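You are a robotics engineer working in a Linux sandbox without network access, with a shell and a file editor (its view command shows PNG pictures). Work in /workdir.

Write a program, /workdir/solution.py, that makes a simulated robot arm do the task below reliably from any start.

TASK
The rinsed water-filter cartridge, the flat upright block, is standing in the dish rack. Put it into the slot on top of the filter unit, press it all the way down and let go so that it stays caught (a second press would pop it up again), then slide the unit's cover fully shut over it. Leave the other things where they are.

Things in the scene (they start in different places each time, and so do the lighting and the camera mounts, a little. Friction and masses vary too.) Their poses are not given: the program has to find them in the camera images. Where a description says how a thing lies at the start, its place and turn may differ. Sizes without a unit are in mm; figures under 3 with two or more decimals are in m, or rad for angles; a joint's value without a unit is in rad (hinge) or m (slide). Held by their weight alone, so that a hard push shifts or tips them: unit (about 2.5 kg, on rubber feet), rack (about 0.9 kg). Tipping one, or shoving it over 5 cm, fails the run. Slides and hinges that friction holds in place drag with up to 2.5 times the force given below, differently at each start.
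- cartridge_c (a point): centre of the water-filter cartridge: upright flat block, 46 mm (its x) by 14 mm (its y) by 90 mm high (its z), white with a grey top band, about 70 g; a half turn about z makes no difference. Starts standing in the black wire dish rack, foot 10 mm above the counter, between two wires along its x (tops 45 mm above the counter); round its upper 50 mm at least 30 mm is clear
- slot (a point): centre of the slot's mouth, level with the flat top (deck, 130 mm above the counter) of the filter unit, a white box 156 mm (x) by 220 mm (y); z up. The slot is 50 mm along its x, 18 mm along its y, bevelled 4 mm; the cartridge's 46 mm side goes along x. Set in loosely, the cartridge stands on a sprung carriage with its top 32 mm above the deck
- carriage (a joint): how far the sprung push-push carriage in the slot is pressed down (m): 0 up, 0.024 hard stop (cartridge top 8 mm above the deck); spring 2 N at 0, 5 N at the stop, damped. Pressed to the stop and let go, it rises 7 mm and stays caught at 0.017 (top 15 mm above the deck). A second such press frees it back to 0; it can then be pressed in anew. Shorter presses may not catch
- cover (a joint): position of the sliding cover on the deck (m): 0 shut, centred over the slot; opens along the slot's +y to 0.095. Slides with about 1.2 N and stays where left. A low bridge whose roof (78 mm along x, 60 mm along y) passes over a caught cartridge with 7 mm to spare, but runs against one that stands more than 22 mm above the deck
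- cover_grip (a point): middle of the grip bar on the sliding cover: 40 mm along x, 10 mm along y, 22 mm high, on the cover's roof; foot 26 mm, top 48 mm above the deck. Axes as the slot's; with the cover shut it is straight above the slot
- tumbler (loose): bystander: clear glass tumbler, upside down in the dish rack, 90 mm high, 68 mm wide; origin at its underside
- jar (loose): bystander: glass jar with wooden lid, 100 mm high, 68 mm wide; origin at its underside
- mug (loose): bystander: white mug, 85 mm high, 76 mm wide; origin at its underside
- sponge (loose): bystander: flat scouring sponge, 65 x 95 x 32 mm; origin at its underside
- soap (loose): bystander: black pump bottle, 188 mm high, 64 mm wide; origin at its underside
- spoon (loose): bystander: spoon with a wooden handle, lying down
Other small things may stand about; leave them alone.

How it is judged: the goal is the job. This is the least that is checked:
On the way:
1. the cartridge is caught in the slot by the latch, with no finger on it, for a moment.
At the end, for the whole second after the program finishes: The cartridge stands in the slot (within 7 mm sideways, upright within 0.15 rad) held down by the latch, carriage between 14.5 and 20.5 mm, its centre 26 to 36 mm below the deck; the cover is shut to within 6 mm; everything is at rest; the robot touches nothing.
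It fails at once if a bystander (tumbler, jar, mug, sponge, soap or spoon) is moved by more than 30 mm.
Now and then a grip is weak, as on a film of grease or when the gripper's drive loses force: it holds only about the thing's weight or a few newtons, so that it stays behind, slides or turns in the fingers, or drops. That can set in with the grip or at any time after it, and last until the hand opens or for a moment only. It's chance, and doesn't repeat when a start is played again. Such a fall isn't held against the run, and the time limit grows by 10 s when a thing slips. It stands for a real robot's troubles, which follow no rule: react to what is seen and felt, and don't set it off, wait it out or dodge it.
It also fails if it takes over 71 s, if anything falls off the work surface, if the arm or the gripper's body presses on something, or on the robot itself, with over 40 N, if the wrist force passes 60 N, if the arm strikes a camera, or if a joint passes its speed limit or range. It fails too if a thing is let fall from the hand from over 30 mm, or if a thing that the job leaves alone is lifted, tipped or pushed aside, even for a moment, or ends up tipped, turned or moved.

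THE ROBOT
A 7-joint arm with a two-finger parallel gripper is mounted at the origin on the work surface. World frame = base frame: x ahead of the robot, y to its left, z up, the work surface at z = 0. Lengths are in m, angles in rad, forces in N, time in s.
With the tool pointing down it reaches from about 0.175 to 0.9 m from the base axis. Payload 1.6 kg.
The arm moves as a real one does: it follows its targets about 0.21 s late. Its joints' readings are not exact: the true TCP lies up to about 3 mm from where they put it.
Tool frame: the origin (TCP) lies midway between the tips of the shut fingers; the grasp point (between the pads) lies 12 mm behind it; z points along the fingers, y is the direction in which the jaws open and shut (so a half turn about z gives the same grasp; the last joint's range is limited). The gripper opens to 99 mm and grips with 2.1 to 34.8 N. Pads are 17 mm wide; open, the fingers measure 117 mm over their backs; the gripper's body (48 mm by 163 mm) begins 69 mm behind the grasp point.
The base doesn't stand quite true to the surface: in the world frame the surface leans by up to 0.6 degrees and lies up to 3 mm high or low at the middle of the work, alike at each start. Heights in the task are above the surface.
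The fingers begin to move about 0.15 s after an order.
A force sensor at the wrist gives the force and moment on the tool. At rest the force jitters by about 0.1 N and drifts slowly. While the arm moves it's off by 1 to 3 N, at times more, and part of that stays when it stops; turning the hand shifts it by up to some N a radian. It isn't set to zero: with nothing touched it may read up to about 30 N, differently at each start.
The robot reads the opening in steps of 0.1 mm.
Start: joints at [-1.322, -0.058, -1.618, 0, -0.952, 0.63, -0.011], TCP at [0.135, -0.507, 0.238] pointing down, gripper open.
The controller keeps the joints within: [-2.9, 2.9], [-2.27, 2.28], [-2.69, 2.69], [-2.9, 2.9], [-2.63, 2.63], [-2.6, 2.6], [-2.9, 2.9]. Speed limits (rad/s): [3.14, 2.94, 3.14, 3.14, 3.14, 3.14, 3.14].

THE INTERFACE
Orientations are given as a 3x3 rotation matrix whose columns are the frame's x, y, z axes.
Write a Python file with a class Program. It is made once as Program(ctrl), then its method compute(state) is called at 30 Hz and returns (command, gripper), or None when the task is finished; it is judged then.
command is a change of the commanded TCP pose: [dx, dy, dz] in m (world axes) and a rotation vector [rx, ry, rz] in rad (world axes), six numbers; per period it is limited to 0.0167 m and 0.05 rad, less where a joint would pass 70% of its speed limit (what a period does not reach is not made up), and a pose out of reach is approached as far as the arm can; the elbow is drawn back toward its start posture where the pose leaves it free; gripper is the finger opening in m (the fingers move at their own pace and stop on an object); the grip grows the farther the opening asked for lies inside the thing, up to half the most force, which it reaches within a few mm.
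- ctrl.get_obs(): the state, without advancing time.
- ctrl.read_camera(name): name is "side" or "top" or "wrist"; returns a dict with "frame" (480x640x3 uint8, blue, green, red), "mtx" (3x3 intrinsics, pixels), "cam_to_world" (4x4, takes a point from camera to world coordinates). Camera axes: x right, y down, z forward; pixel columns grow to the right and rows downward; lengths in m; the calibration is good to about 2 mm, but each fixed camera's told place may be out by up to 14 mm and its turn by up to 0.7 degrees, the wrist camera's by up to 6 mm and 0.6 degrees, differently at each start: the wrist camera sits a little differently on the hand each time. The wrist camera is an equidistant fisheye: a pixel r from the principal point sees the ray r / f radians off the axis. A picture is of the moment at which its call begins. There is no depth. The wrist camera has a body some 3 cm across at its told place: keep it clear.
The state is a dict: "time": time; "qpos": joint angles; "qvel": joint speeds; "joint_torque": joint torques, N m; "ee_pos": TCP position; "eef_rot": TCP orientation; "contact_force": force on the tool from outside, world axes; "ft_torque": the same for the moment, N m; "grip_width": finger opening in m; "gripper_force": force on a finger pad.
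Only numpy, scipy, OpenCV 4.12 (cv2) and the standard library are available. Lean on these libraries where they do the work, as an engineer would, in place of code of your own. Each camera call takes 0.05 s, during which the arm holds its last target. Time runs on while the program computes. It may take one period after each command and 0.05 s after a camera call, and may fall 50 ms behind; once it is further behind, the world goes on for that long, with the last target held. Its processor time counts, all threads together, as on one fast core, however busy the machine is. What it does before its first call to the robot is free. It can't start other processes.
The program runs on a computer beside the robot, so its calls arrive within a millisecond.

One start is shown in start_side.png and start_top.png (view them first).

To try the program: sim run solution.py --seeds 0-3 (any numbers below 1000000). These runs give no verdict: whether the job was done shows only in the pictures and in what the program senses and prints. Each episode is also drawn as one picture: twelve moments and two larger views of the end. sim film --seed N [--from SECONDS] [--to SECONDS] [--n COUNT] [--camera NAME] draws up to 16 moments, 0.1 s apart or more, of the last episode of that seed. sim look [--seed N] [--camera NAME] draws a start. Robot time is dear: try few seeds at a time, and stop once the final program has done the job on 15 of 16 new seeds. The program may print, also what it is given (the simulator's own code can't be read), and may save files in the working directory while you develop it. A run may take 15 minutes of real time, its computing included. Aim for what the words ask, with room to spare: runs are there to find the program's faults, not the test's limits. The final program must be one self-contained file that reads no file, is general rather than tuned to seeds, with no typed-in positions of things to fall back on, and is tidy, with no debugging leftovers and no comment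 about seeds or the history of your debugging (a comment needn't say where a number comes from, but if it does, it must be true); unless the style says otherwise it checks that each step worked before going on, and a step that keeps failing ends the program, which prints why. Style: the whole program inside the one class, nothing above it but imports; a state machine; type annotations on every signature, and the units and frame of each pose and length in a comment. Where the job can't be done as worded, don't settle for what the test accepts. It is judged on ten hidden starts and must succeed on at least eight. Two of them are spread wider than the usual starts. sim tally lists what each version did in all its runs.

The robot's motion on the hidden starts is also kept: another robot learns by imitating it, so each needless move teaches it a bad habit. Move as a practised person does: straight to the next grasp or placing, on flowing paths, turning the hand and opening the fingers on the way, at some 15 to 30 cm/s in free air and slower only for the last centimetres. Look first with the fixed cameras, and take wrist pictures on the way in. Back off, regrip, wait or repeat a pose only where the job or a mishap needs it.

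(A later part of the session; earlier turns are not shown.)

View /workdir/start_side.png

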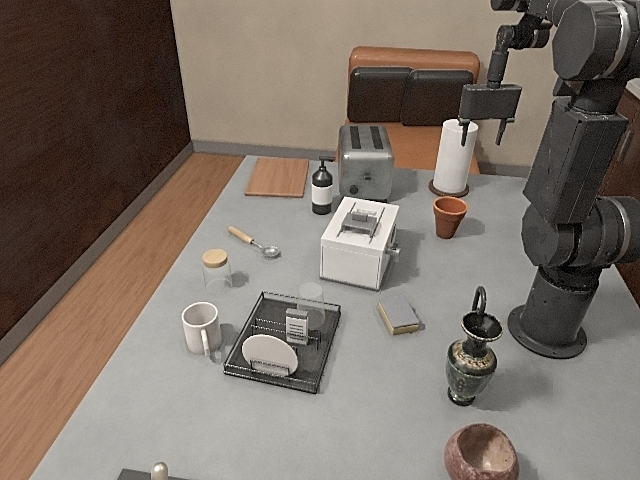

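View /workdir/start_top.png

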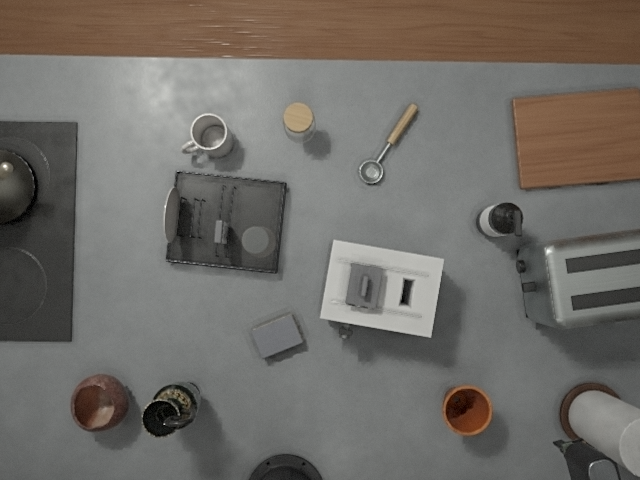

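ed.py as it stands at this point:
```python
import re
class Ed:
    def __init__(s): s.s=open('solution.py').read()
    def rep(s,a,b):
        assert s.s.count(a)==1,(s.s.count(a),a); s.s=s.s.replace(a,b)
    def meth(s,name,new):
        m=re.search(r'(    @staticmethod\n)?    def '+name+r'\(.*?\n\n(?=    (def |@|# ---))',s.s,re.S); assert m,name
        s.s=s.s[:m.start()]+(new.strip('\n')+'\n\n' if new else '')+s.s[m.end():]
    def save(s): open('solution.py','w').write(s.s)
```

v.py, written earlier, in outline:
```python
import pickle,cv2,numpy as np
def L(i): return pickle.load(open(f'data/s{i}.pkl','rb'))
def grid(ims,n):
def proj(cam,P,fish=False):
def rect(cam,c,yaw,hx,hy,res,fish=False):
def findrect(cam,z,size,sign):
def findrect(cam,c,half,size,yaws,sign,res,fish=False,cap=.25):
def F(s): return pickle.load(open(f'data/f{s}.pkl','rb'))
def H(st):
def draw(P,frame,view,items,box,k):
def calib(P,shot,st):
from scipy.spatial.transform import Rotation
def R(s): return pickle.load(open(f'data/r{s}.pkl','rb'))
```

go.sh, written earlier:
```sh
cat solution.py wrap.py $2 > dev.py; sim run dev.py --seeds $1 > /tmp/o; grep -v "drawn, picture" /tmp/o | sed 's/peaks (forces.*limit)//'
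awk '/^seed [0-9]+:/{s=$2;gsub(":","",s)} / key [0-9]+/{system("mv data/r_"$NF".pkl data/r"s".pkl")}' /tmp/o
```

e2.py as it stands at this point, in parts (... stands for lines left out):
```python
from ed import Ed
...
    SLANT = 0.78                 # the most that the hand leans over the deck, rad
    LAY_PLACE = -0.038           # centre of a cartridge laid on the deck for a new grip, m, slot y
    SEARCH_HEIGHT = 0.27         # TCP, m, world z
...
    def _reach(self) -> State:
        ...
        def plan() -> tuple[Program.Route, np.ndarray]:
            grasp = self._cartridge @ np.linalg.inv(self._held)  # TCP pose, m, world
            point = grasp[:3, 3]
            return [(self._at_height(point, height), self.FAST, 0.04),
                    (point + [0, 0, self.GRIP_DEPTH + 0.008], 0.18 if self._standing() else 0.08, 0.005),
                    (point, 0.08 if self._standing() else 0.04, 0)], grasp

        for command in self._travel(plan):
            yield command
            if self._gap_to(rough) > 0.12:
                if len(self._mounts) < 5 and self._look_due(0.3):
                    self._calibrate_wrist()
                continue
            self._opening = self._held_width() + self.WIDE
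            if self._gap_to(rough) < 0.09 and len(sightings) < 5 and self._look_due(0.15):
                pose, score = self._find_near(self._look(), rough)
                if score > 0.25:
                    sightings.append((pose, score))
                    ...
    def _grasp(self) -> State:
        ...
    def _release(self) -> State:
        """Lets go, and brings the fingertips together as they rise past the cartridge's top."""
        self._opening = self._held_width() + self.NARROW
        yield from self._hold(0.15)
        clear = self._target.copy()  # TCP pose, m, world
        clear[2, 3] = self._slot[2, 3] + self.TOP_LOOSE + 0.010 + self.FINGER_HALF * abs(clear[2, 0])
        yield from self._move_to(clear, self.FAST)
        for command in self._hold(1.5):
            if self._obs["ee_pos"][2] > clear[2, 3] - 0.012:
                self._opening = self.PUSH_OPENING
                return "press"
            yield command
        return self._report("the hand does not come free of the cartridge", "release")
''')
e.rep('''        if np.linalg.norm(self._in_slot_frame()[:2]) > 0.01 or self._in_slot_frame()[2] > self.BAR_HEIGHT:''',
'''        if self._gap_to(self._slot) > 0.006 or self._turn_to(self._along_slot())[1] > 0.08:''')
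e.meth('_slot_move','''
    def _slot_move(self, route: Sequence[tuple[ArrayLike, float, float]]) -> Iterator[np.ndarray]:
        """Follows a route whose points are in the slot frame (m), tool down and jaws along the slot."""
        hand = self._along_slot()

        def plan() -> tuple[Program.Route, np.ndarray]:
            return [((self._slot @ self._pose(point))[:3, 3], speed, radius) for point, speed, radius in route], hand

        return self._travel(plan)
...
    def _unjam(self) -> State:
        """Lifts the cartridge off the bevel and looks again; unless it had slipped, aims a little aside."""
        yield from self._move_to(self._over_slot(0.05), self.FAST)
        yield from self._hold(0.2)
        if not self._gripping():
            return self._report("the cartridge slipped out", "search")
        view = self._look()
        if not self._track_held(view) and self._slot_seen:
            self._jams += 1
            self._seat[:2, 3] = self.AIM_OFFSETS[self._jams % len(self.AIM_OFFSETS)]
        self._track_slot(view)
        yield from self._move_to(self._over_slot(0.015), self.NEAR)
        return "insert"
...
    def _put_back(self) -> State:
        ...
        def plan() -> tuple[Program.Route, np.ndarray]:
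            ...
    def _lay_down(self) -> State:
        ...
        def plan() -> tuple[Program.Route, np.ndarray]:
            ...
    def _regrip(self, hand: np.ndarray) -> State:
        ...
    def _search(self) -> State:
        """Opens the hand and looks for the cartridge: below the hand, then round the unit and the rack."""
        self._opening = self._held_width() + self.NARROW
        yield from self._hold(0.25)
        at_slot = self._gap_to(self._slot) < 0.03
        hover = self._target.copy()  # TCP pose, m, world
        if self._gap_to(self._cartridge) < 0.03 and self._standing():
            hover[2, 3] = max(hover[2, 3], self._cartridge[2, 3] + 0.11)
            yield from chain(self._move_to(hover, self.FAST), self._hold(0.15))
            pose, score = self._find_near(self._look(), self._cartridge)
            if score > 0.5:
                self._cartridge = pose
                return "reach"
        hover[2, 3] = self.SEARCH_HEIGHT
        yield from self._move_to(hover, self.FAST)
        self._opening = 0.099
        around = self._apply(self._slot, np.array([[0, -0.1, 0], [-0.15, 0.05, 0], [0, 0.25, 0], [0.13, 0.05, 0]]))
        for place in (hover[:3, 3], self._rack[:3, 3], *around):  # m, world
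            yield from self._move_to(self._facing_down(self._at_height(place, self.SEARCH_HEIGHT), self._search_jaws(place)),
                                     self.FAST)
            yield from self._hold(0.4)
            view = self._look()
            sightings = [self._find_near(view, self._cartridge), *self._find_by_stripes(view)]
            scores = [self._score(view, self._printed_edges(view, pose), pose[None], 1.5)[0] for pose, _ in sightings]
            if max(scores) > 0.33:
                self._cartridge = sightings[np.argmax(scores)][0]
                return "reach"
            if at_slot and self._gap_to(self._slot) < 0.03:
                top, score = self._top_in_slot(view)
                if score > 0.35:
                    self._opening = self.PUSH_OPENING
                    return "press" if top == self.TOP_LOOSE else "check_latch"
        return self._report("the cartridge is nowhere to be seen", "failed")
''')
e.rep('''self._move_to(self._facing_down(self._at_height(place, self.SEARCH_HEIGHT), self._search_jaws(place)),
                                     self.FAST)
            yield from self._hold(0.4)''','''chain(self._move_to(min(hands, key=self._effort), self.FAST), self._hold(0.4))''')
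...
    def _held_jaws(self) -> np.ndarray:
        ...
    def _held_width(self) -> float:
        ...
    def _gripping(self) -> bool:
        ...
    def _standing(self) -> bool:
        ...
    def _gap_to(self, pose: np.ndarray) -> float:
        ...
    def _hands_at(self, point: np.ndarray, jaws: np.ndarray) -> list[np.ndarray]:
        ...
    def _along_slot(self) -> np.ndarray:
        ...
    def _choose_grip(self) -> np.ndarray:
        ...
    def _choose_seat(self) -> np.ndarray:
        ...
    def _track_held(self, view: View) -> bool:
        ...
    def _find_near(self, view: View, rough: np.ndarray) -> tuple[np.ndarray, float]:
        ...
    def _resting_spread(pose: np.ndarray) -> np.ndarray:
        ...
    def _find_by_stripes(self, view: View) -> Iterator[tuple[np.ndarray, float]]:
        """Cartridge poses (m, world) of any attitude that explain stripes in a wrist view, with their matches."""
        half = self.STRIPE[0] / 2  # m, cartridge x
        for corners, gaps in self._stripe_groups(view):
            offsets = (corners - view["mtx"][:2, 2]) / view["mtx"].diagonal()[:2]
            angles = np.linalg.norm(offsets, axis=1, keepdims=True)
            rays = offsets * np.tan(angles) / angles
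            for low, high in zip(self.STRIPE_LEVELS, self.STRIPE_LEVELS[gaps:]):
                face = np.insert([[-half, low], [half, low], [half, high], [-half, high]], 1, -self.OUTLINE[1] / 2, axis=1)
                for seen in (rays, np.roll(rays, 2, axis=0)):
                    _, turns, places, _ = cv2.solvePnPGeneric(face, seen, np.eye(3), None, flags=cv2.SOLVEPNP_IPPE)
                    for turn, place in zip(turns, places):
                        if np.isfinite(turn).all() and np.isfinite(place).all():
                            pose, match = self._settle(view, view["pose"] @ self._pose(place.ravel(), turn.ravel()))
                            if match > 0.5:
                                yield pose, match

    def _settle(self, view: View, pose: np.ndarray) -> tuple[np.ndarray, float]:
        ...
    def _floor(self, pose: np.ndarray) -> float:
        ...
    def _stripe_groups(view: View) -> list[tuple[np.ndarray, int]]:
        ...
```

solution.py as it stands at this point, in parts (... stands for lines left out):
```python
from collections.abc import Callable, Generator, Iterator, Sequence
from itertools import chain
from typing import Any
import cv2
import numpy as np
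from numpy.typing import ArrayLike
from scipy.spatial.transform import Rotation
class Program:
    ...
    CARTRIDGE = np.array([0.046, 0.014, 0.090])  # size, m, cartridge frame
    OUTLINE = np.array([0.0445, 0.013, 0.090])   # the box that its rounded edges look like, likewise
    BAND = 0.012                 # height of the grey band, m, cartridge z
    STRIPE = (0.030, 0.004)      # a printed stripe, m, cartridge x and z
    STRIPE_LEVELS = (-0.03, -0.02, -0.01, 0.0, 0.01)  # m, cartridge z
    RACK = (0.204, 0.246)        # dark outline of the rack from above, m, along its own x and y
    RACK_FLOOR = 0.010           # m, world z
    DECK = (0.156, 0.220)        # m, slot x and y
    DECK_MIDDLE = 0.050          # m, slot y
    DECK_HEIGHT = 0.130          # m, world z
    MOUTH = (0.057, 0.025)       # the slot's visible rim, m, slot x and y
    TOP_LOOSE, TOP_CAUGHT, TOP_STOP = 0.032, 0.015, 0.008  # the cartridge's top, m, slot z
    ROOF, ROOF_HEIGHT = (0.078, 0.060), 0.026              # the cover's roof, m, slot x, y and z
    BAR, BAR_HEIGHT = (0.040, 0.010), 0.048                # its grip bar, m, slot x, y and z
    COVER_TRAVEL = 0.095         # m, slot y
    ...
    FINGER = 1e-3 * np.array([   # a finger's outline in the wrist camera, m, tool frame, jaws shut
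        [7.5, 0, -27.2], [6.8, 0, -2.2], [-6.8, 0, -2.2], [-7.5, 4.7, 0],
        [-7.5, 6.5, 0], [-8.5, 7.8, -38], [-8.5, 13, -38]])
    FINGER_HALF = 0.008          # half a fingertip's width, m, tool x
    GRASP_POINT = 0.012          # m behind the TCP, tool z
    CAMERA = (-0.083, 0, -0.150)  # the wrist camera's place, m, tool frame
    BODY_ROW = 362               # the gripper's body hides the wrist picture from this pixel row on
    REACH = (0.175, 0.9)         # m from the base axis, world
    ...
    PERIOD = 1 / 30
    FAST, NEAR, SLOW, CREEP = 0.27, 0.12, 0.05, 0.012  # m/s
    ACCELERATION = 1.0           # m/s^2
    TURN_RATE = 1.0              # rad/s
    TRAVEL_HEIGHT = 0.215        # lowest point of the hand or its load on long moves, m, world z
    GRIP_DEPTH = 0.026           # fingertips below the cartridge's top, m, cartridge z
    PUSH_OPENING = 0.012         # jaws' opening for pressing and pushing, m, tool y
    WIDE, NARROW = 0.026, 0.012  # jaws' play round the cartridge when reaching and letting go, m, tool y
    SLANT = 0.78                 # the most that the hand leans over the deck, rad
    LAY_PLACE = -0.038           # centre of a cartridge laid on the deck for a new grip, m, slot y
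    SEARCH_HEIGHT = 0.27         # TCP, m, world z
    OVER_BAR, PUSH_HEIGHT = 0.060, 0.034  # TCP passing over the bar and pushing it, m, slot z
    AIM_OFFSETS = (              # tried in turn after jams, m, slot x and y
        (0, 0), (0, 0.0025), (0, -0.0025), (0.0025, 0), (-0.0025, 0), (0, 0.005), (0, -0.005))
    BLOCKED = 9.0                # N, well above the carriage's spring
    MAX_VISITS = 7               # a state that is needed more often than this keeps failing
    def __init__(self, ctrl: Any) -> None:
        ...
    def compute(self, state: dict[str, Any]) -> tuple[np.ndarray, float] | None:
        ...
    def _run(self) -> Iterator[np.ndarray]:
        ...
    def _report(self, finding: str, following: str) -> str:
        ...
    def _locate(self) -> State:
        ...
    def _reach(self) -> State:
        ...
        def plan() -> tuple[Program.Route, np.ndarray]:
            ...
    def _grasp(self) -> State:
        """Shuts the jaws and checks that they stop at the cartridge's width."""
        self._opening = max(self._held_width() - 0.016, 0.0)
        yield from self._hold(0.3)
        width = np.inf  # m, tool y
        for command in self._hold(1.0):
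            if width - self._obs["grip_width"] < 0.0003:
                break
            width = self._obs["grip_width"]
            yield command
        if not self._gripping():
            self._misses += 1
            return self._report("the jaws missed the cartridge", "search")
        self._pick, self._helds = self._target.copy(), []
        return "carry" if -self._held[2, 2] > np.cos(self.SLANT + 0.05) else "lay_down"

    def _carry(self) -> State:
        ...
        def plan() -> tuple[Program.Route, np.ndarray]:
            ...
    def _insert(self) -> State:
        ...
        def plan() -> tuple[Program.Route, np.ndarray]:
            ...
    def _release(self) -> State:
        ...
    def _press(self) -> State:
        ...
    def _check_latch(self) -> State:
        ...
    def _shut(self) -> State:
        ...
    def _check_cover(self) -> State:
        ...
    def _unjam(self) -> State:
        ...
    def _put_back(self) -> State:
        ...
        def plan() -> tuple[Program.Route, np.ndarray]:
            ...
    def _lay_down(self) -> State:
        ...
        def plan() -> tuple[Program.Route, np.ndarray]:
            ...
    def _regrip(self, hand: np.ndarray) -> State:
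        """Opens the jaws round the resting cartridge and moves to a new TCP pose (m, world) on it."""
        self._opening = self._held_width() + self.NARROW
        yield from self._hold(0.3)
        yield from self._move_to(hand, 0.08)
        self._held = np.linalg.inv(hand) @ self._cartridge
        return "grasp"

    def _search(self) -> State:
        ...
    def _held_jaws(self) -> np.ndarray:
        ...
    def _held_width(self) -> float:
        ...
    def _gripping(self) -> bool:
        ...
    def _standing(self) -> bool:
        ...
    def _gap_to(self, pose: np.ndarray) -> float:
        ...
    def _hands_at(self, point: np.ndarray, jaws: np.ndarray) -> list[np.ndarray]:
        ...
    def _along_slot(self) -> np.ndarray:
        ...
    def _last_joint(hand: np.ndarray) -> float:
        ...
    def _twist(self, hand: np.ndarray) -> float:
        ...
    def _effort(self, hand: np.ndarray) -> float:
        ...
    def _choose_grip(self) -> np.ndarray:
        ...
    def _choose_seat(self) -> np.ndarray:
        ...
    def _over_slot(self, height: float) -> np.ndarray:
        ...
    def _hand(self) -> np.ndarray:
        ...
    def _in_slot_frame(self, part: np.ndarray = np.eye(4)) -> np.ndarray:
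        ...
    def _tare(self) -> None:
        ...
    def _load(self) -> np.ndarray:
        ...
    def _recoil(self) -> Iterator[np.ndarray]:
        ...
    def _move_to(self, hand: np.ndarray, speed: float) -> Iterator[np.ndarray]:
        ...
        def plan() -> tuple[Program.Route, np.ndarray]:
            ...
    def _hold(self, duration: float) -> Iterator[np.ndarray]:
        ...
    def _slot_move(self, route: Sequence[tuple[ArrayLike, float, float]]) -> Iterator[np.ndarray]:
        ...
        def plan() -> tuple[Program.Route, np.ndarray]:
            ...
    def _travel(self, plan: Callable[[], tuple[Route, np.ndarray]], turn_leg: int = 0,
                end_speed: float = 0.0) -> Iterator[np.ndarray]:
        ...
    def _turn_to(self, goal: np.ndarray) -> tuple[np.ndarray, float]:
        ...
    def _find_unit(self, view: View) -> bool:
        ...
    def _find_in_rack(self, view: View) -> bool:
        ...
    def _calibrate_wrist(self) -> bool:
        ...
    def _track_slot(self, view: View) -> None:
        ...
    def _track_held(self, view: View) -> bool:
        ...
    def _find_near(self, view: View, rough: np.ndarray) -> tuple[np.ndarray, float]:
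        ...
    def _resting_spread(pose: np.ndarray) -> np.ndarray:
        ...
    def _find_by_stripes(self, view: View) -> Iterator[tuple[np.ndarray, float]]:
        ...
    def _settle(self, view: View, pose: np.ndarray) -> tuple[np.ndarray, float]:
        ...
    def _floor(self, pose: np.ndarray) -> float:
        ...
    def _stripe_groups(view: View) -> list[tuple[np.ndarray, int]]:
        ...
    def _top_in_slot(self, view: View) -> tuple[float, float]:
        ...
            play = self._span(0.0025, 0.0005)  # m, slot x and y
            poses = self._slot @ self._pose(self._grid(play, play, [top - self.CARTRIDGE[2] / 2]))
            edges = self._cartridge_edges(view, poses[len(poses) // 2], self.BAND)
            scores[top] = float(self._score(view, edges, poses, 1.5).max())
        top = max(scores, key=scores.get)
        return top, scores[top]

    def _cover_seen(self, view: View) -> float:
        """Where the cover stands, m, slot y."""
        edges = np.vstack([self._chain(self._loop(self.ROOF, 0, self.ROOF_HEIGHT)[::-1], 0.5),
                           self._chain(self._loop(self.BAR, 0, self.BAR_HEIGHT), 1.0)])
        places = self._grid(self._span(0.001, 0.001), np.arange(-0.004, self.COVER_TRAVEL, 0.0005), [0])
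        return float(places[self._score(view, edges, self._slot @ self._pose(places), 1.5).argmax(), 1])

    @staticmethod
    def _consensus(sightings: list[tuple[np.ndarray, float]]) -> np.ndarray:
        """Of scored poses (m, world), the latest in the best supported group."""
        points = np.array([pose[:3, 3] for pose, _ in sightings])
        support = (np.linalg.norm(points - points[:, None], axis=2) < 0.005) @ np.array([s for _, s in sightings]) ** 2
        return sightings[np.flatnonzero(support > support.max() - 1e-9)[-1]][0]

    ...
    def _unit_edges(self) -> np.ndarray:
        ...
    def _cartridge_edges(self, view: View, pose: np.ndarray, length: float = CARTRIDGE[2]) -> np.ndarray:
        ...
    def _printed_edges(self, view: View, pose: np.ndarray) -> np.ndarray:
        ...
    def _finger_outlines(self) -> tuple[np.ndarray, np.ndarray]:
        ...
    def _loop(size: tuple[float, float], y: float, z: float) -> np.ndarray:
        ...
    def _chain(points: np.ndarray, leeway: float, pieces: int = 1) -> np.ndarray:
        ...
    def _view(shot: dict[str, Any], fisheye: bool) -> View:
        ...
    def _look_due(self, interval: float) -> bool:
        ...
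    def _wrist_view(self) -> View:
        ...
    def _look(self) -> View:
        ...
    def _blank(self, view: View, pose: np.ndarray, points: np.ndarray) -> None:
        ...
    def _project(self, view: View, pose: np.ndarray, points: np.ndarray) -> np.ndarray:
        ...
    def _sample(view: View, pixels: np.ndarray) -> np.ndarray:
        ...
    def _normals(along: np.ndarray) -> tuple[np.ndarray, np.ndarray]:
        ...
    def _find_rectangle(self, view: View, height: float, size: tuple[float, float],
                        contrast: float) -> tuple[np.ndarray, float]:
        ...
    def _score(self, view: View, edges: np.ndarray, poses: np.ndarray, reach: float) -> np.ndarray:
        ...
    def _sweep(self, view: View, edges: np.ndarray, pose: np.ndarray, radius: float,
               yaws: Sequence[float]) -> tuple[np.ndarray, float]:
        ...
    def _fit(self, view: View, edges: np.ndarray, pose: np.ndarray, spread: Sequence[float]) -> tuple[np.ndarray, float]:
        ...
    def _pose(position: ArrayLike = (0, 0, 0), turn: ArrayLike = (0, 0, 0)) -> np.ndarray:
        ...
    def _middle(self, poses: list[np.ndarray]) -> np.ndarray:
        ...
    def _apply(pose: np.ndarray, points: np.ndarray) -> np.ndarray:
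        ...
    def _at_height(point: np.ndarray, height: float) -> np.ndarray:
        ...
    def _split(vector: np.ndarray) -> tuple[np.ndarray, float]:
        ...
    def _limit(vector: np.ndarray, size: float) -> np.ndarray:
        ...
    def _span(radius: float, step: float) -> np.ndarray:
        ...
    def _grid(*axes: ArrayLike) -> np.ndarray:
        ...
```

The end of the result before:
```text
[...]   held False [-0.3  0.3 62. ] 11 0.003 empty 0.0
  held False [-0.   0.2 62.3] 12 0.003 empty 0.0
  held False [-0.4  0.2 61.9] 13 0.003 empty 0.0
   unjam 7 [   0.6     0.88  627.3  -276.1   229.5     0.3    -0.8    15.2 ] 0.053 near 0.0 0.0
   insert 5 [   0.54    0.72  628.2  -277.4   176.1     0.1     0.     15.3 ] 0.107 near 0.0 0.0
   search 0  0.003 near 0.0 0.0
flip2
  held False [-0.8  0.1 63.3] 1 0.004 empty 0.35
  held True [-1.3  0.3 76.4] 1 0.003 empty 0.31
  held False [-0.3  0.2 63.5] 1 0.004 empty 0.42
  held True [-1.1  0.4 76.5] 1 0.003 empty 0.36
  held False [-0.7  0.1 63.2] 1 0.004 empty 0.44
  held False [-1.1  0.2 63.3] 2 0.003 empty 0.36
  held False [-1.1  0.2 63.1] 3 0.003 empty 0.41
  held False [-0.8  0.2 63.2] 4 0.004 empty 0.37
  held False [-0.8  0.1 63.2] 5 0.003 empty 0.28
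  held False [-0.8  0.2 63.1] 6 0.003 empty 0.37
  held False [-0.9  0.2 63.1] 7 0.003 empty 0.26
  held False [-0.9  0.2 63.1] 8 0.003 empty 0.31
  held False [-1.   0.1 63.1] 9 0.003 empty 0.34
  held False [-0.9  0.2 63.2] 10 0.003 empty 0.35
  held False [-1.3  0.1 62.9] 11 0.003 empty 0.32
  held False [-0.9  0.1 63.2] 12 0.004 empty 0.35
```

```bash
cd /workdir; cat > e3.py <<'E'
from ed import Ed
e=Ed()
e.rep('''            sightings = [self._find_near(view, self._cartridge), *self._find_by_stripes(view)]
            scores = [self._score(view, self._printed_edges(view, pose), pose[None], 1.5)[0] for pose, _ in sightings]
            if max(scores) > 0.33:
                self._cartridge = sightings[np.argmax(scores)][0]
''','''            poses, scores = zip(self._find_near(view, self._cartridge), *self._find_by_stripes(view))
            if max(scores) > 0.5:
                self._cartridge = poses[np.argmax(scores)]
''')
e.rep('''                            if match > 0.5:
                                yield pose, match
''','''                            score = self._score(view, self._printed_edges(view, pose), pose[None], 1.5)[0]
                            yield pose, float(np.sqrt(max(score, 0) * match))
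''')
e.rep("if score > 0.25:\n                    sightings","if score > 0.4:\n                    sightings")
e.rep("key=self._effort), self.FAST), self._hold(0.4))","key=self._effort), self.FAST), self._come_to_rest())")
e.rep('''self.FAST)
        yield from self._hold(0.2)
        if not self._gripping''','''self.FAST)
        yield from self._come_to_rest()
        if not self._gripping''')
e.rep('''    def _slot_move(''','''    def _come_to_rest(self) -> Iterator[np.ndarray]:
        """Lets the free arm catch up, and writes off any motion that the controller cut short."""
        yield from self._hold(0.5)
        self._target = self._hand()

    def _slot_move(''')
e.save()
E
python3 e3.py; sh go.sh 4-6 probe.py; sh go.sh 11 probe2.py
```

```text
seed 4: ran (26.18 s, 0.07 s of it while the program computed)
  : {'wrist_N': 13.14, 'joint_speed': 0.25}
  printed:
    [1. 0. 0.] [  1.9   -0.08 -14.06]
    [-1.  0.  0.] [ -2.19  -0.19 -13.81]
    [0. 1. 0.] [  0.21   2.87 -13.87]
    [ 0. -1.  0.] [ -0.05  -1.76 -13.98]
    24.7 s: the cartridge is caught and the cover shut -> done
    locate@0.0 reach@0.2 grasp@4.5 carry@4.9 insert@8.1 release@19.1 press@19.7 [stop 7.5] check_latch@21.0 [top 0.015 0.52] shut@22.4 check_cover@24.0 [cover felt -0.4 seen -1.0] key 389765
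seed 5: ran (27.44 s, 0.07 s of it while the program computed)
  : {'wrist_N': 13.46, 'joint_speed': 0.25}
  printed:
    [1. 0. 0.] [  2.27  -0.3  -14.08]
    [-1.  0.  0.] [ -2.28   0.1  -13.77]
    [0. 1. 0.] [ 1.000e-02  5.100e+00 -1.397e+01]
    [ 0. -1.  0.] [  0.    -5.3  -13.97]
    26.0 s: the cartridge is caught and the cover shut -> done
    locate@0.0 reach@0.2 grasp@3.6 carry@3.9 insert@7.4 release@20.4 press@21.0 [stop 7.4] check_latch@22.3 [top 0.015 0.53] shut@23.6 check_cover@25.3 [cover felt 0.0 seen 0.0] key 868455
seed 6: ran (26.25 s, 0.07 s of it while the program computed)
  : {'wrist_N': 15.17, 'joint_speed': 0.3}
  printed:
    [1. 0. 0.] [  1.89  -0.07 -14.  ]
    [-1.  0.  0.] [ -2.16  -0.21 -13.84]
    [0. 1. 0.] [  0.06   2.23 -13.8 ]
    [ 0. -1.  0.] [  0.    -2.41 -13.95]
    24.8 s: the cartridge is caught and the cover shut -> done
    locate@0.0 reach@0.2 grasp@4.7 carry@5.0 insert@8.4 release@19.3 press@19.8 [stop 9.0] check_latch@21.0 [top 0.015 0.54] shut@22.4 check_cover@24.1 [cover felt -1.2 seen -1.0] key 441270
3 run
seed 11: ran (38.8 s, 0.07 s of it while the program computed)
  : {'wrist_N': 13.54, 'joint_speed': 0.29}
  printed:
    [1. 0. 0.] [  1.51  -0.03 -14.08]
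    [-1.  0.  0.] [ -2.52  -0.17 -13.83]
    [0. 1. 0.] [  0.21   0.82 -13.63]
    [ 0. -1.  0.] [  0.02  -3.53 -13.98]
    24.6 s: the cover is still 10 mm open -> shut
    26.8 s: the cover is still 10 mm open -> shut
    28.9 s: the cover is still 6 mm open -> shut
    31.0 s: the cover is still 6 mm open -> shut
    33.1 s: the cover is still 6 mm open -> shut
    35.2 s: the cover is still 10 mm open -> shut
    37.4 s: the cover is still 6 mm open -> shut
    37.4 s: step 'shut' keeps failing -> failed
    locate@0.0 reach@0.2 grasp@4.3 carry@4.7 insert@8.0 release@18.8 press@19.3 [stop 8.7] check_latch@20.5 [top 0.015 0.55] shut@21.8 check_cover@23.4 [cover felt 0.1 seen 10.5] shut@24.6 check_cover@25.6 [cover felt 0.1 seen 10.5] shut@26.8 check_cover@27.7 [cover felt 0.1 seen 5.5] shut@28.9 check_cover@29.8 [cover felt 0.1 seen 5.5] shut@31.0 check_cover@31.9 [cover felt 0.1 seen 5.5] shut@33.1 check_cover@34.0 [cover felt 0.1 seen 10.0] shut@35.2 check_cover@36.2 [cover felt 0.1 seen 6.0] key 350020
1 run
```

```bash
cd /workdir; cp data/r11.pkl data/rflip11.pkl; cat > a5.py <<'E'
from v import *
import sys
from solution import Program
class C:
    def read_camera(s,n): return s.p['shot']
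    def get_obs(s): return s.p['obs']
c=C();P=Program(c);A=[]
def use(p): c.p=p;P._obs=p['obs']
e=np.vstack([P._chain(P._loop(P.ROOF,0,P.ROOF_HEIGHT)[::-1],.5),P._chain(P._loop(P.BAR,0,P.BAR_HEIGHT),1.)])
for s in sys.argv[1:]:
    d=R(s);P._mount=d['mount'];P._slot=d['log'][-1]['slot']
    for p in [p for p in d['pics'] if p['state']=='check_cover'][:1]:
        use(p);v=P._look();print(s,round(P._cover_seen(v)*1e3,1));A.append(draw(P,p['shot']['frame'],v,[(e,P._slot,(0,255,0))],(240,165,160,160),3))
cv2.imwrite('pics/a.png',grid(A,4))
E
python3 a5.py flip11 flip2 4 5 6 p0 p1 p2
```

View /workdir/pics/a.png

```text
flip11 10.5
flip2 -2.5
4 -1.0
5 0.0
6 -1.0
p0 -0.5
p1 -1.0
p2 -1.5
```

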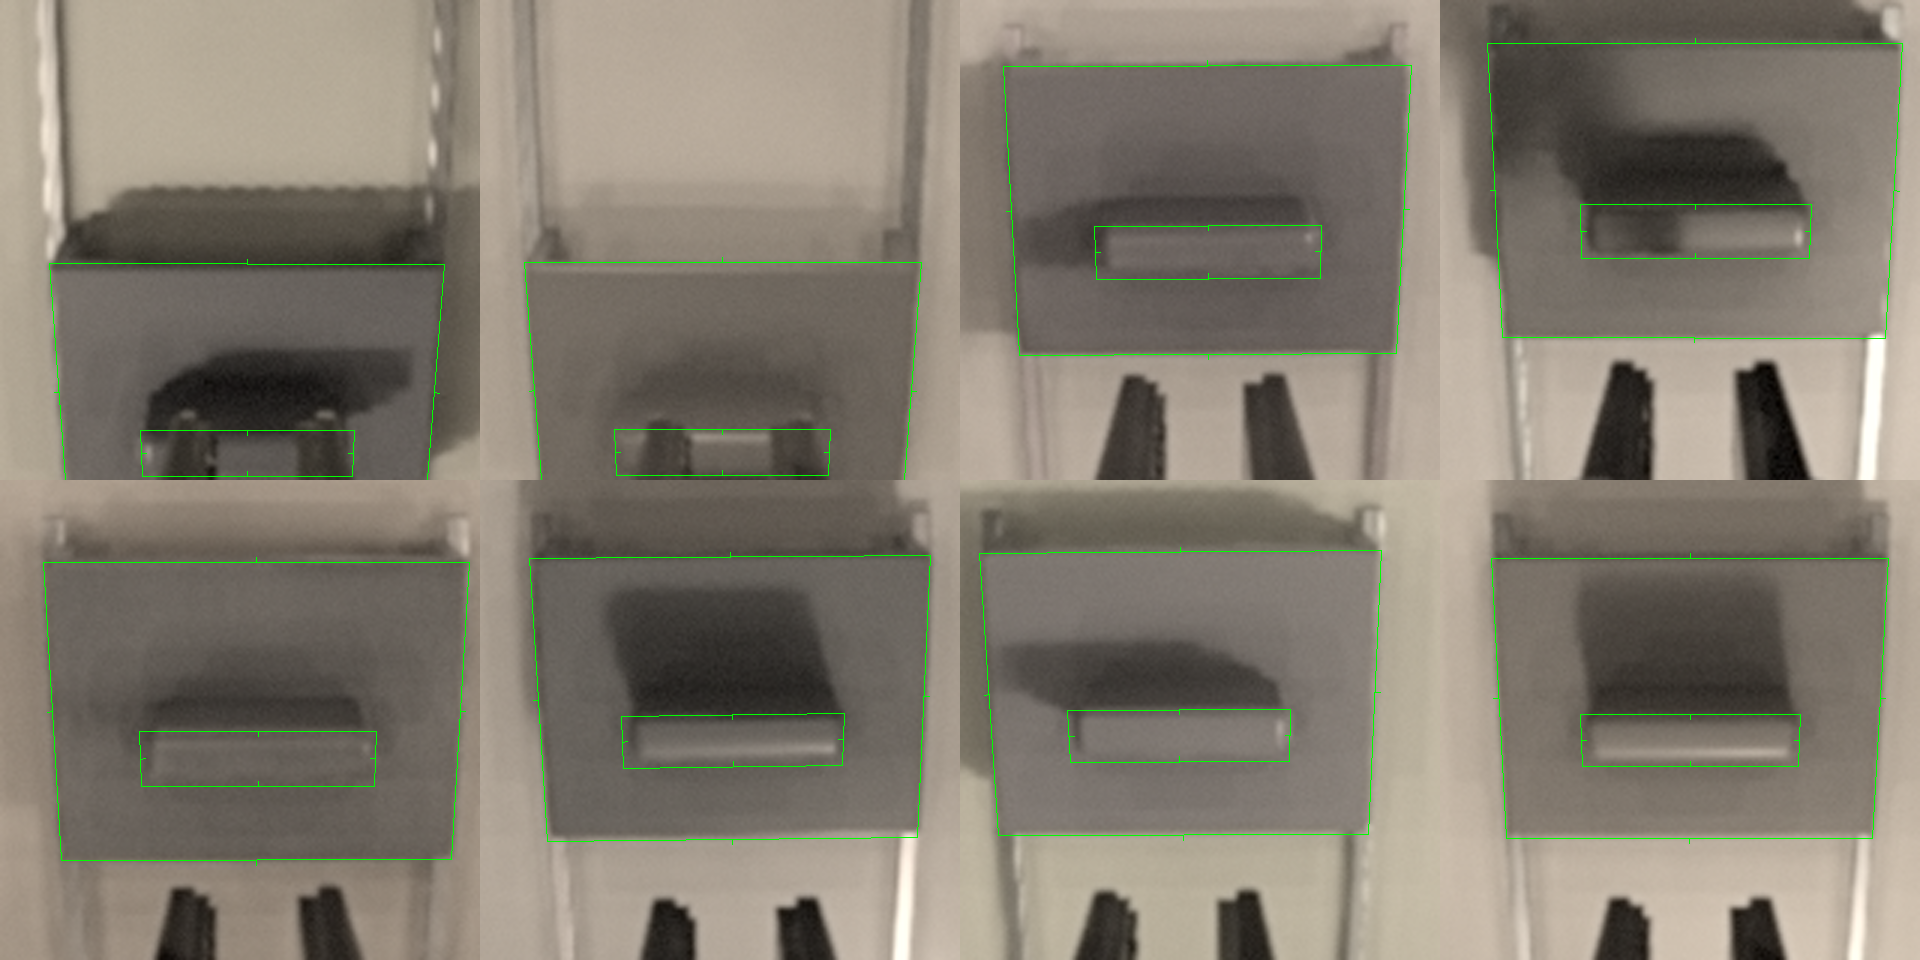

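```bash
cd /workdir; cat > e4.py <<'E'
from ed import Ed
e=Ed()
e.meth('_cover_seen','''
    def _cover_seen(self, view: View) -> float:
        """Where the cover stands, m, slot y; shadows look like its edges, so the felt place wins a close call."""
        edges = np.vstack([self._chain(self._loop(self.ROOF, 0, self.ROOF_HEIGHT), 1.0),
                           self._chain(self._loop(self.BAR, 0, self.BAR_HEIGHT), 0.0)])
        places = self._grid(self._span(0.001, 0.001), np.arange(-0.003, self.COVER_TRAVEL, 0.0005), [0])  # m, slot frame
        scores = self._score(view, edges, self._slot @ self._pose(places), 1.5)
        return float(places[np.argmax(scores + 0.15 * (np.abs(places[:, 1] - self._cover) < 0.003)), 1])
''')
e.rep("        yield from self._hold(0.2)\n        seen =","        yield from self._hold(0.3)\n        seen =")
e.save()
E
python3 e4.py; python3 a5.py flip11 flip2 4 5 6 | tr '\n' ';'; sh go.sh 20-27
```

```text
flip11 -1.0;flip2 -1.5;4 -1.0;5 59.5;6 -1.0;seed 20: ran (15.03 s, 0.08 s of it while the program computed)
  : {'wrist_N': 14.1, 'joint_speed': 0.26}
  printed:
    13.6 s: the cartridge is caught and the cover shut -> done
    locate@0.0 reach@0.2 grasp@3.5 carry@3.8 insert@6.7 release@8.0 press@8.5 [stop 8.5] check_latch@9.7 [top 0.015 0.56] shut@11.1 check_cover@12.8 [cover felt -1.0 seen -1.5] key 323399
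seed 21: ran (16.27 s, 0.07 s of it while the program computed)
  : {'wrist_N': 12.71, 'joint_speed': 0.27}
  printed:
    14.8 s: the cartridge is caught and the cover shut -> done
    locate@0.0 reach@0.2 grasp@4.5 carry@4.8 insert@7.9 release@9.2 press@9.8 [stop 8.5] check_latch@11.0 [top 0.015 0.53] shut@12.3 check_cover@14.0 [cover felt -0.3 seen 0.0] key 444699
seed 22: ran (15.55 s, 0.07 s of it while the program computed)
  : {'wrist_N': 12.72, 'joint_speed': 0.19}
  printed:
    14.1 s: the cartridge is caught and the cover shut -> done
    locate@0.0 reach@0.2 grasp@3.4 carry@3.8 insert@7.3 release@8.5 press@9.1 [stop 8.6] check_latch@10.3 [top 0.015 0.49] shut@11.7 check_cover@13.3 [cover felt 0.0 seen 0.0] key 110695
seed 23: ran (16.3 s, 0.08 s of it while the program computed)
  : {'wrist_N': 13.34, 'joint_speed': 0.33}
  printed:
    14.8 s: the cartridge is caught and the cover shut -> done
    locate@0.0 reach@0.2 grasp@4.5 carry@4.9 insert@7.9 release@9.2 press@9.8 [stop 8.5] check_latch@11.0 [top 0.015 0.55] shut@12.3 check_cover@14.0 [cover felt -1.2 seen 0.0] key 325643
seed 24: ran (15.37 s, 0.07 s of it while the program computed)
  : {'wrist_N': 14.67, 'joint_speed': 0.28}
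  printed:
    13.9 s: the cartridge is caught and the cover shut -> done
    locate@0.0 reach@0.2 grasp@3.3 carry@3.7 insert@7.1 release@8.4 press@8.9 [stop 8.4] check_latch@10.1 [top 0.015 0.57] shut@11.5 check_cover@13.1 [cover felt 0.0 seen 0.5] key 140820
seed 25: ran (16.89 s, 0.07 s of it while the program computed)
  : {'wrist_N': 14.43, 'joint_speed': 0.33}
  printed:
    15.4 s: the cartridge is caught and the cover shut -> done
    locate@0.0 reach@0.2 grasp@4.7 carry@5.0 insert@8.6 release@9.9 press@10.5 [stop 8.8] check_latch@11.6 [top 0.015 0.54] shut@13.0 check_cover@14.6 [cover felt -0.1 seen -1.0] key 13742
seed 26: ran (16.21 s, 0.07 s of it while the program computed)
  : {'wrist_N': 13.0, 'joint_speed': 0.22}
  printed:
    14.8 s: the cartridge is caught and the cover shut -> done
    locate@0.0 reach@0.2 grasp@4.5 carry@4.8 insert@7.9 release@9.2 press@9.8 [stop 9.7] check_latch@10.9 [top 0.015 0.44] shut@12.2 check_cover@13.9 [cover felt -0.8 seen 0.0] key 976489
seed 27: ran (15.92 s, 0.07 s of it while the program computed)
  : {'wrist_N': 13.7, 'joint_speed': 0.27}
  printed:
    14.5 s: the cartridge is caught and the cover shut -> done
    locate@0.0 reach@0.2 grasp@3.7 carry@4.0 insert@7.5 release@8.8 press@9.4 [stop 7.3] check_latch@10.6 [top 0.015 0.56] shut@12.0 check_cover@13.7 [cover felt 0.2 seen 0.5] key 943404
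8 run
```

```bash
cd /workdir; cp $(ls -t pics/film_*_27.png | head -1) pics/b.png; cat > a6.py <<'E'
from v import *
import sys
from solution import Program
class C:
    def read_camera(s,n): return s.p['shot']
    def get_obs(s): return s.p['obs']
c=C();P=Program(c);A=[]
def use(p): c.p=p;P._obs=p['obs']
for s in sys.argv[1:]:
    d=R(s);P._mount=d['mount'];P._slot=d['log'][-1]['slot'];o=[]
    use([p for p in d['pics'] if p['state']=='check_cover'][0]);v=P._look()
    for lw,lb in((1,0),(.7,0),(.7,.5),(.5,0)):
        e=np.vstack([P._chain(P._loop(P.ROOF,0,P.ROOF_HEIGHT)[::-1],lw),P._chain(P._loop((.037,.009),0,P.BAR_HEIGHT),lb)])
        pl=P._grid(P._span(.001,.001),np.arange(-.003,.095,.0005),[0]);sc=P._score(v,e,P._slot@P._pose(pl),1.5);o.append(sc[pl[:,1]<.003].max()-sc[pl[:,1]>.005].max())
    t=[]
    for st,i in(('check_latch',0),('carry',-1)):
      use([p for p in d['pics'] if p['state']==st][i]);v=P._look()
      for top in (.015,.032):
        pl=P._span(.0025,.0005);ps=P._slot@P._pose(P._grid(pl,pl,[top-.045]));t.append(P._score(v,P._cartridge_edges(v,ps[60],P.BAND),ps,1.5).max())
    print(s,np.round(o,2),np.round(t[:2],2))
E
python3 a6.py flip11 flip2 4 5 6 p0 20 21 22 23 24 25 26 27
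cat > drop.py <<'E'
W=Program
class Program(W):
    td=None
    def inject(s,r):
        t=s._obs['time']
        if s.td is None and s.name=='carry':
            s.td=t+.5+1.9*np.random.default_rng(int(abs(s.pics[0]['shot']['cam_to_world'][0,3])*1e9)).random()
        if s.td and s.td<t<s.td+.15: return r[0],.062
        return r
E
sh go.sh 20-25 drop.py
```

View /workdir/pics/b.png

```text
flip11 [0.17 0.09 0.06 0.04] [0.55 0.2 ]
flip2 [0.09 0.09 0.1  0.09] [0.5  0.32]
4 [0.11 0.14 0.14 0.14] [0.52 0.19]
5 [-0.06  0.03  0.05  0.09] [0.53 0.17]
6 [0.19 0.17 0.17 0.15] [0.54 0.17]
p0 [0.15 0.26 0.27 0.25] [0.57 0.19]
20 [0.06 0.13 0.13 0.16] [0.56 0.13]
21 [0.   0.07 0.09 0.12] [0.53 0.15]
22 [0.08 0.05 0.06 0.02] [0.49 0.12]
23 [0.1  0.18 0.18 0.18] [0.55 0.19]
24 [0.06 0.15 0.15 0.13] [0.57 0.16]
25 [0.16 0.16 0.15 0.14] [0.54 0.18]
26 [0.18 0.19 0.19 0.18] [0.44 0.17]
27 [0.05 0.04 0.04 0.04] [0.56 0.16]
seed 20: stopped at 10.76 s: the arm or the gripper's body pressed on something with over 40 N (gripper body/arm wrist3 on unit_c3) (10.76 s, 0.18 s of it while the program computed)
  : {'wrist_N': 41.66, 'joint_speed': 0.3}
  printed:
    5.5 s: the cartridge slipped out -> search
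seed 21: ran (30.34 s, 0.28 s of it while the program computed)
  : {'wrist_N': 13.01, 'joint_speed': 0.32}
  printed:
    7.1 s: the cartridge slipped out -> search
    28.8 s: the cartridge is caught and the cover shut -> done
    locate@0.0 reach@0.2 grasp@4.5 carry@4.8 search@7.1 reach@8.1 grasp@10.3 lay_down@10.6 grasp@17.9 carry@18.2 insert@21.2 release@22.4 press@23.0 [stop 9.3] check_latch@24.9 [top 0.015 0.55] shut@26.2 check_cover@28.0 [cover felt -1.4 seen -2.0] key 444699
seed 22: ran (15.33 s, 0.07 s of it while the program computed)
  : {'wrist_N': 1.92, 'joint_speed': 0.21}
  printed:
    4.7 s: the cartridge slipped out -> search
    13.9 s: the cartridge is nowhere to be seen -> failed
    locate@0.0 reach@0.2 grasp@3.4 carry@3.8 search@4.7 key 110695
seed 23: stopped at 12.42 s: the force at the wrist passed 60 N (12.42 s, 0.22 s of it while the program computed)
  : {'wrist_N': 60.82, 'joint_speed': 0.37}
  printed:
    7.4 s: the cartridge slipped out -> search
    12.4 s: the way to the cartridge is blocked -> search
seed 24: ran (32.67 s, 0.19 s of it while the program computed)
  : {'wrist_N': 15.11, 'joint_speed': 0.47}
  printed:
    5.2 s: the cartridge slipped out -> search
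    31.2 s: the cartridge is caught and the cover shut -> done
    locate@0.0 reach@0.2 grasp@3.3 carry@3.6 search@5.2 reach@6.1 grasp@13.9 lay_down@14.2 grasp@20.4 carry@20.8 insert@23.7 release@25.0 press@25.5 [stop 9.5] check_latch@27.4 [top 0.015 0.50] shut@28.7 check_cover@30.4 [cover felt -0.6 seen -1.5] key 140820
seed 25: ran (29.54 s, 0.07 s of it while the program computed)
  : {'wrist_N': 3.28, 'joint_speed': 0.33}
  printed:
    6.0 s: the cartridge slipped out -> search
    9.2 s: the jaws missed the cartridge -> search
    11.7 s: the jaws missed the cartridge -> search
    16.2 s: the jaws missed the cartridge -> search
    20.6 s: the jaws missed the cartridge -> search
    23.2 s: the jaws missed the cartridge -> search
    25.8 s: the jaws missed the cartridge -> search
    28.1 s: step 'reach' keeps failing -> failed
    locate@0.0 reach@0.2 grasp@4.7 carry@5.0 search@6.0 reach@7.1 grasp@8.7 search@9.2 reach@10.3 grasp@11.2 search@11.7 reach@14.0 grasp@15.7 search@16.2 reach@18.5 grasp@20.1 search@20.6 reach@21.7 grasp@22.7 search@23.2 reach@24.3 grasp@25.3 search@25.8 key 13742
6 run
```

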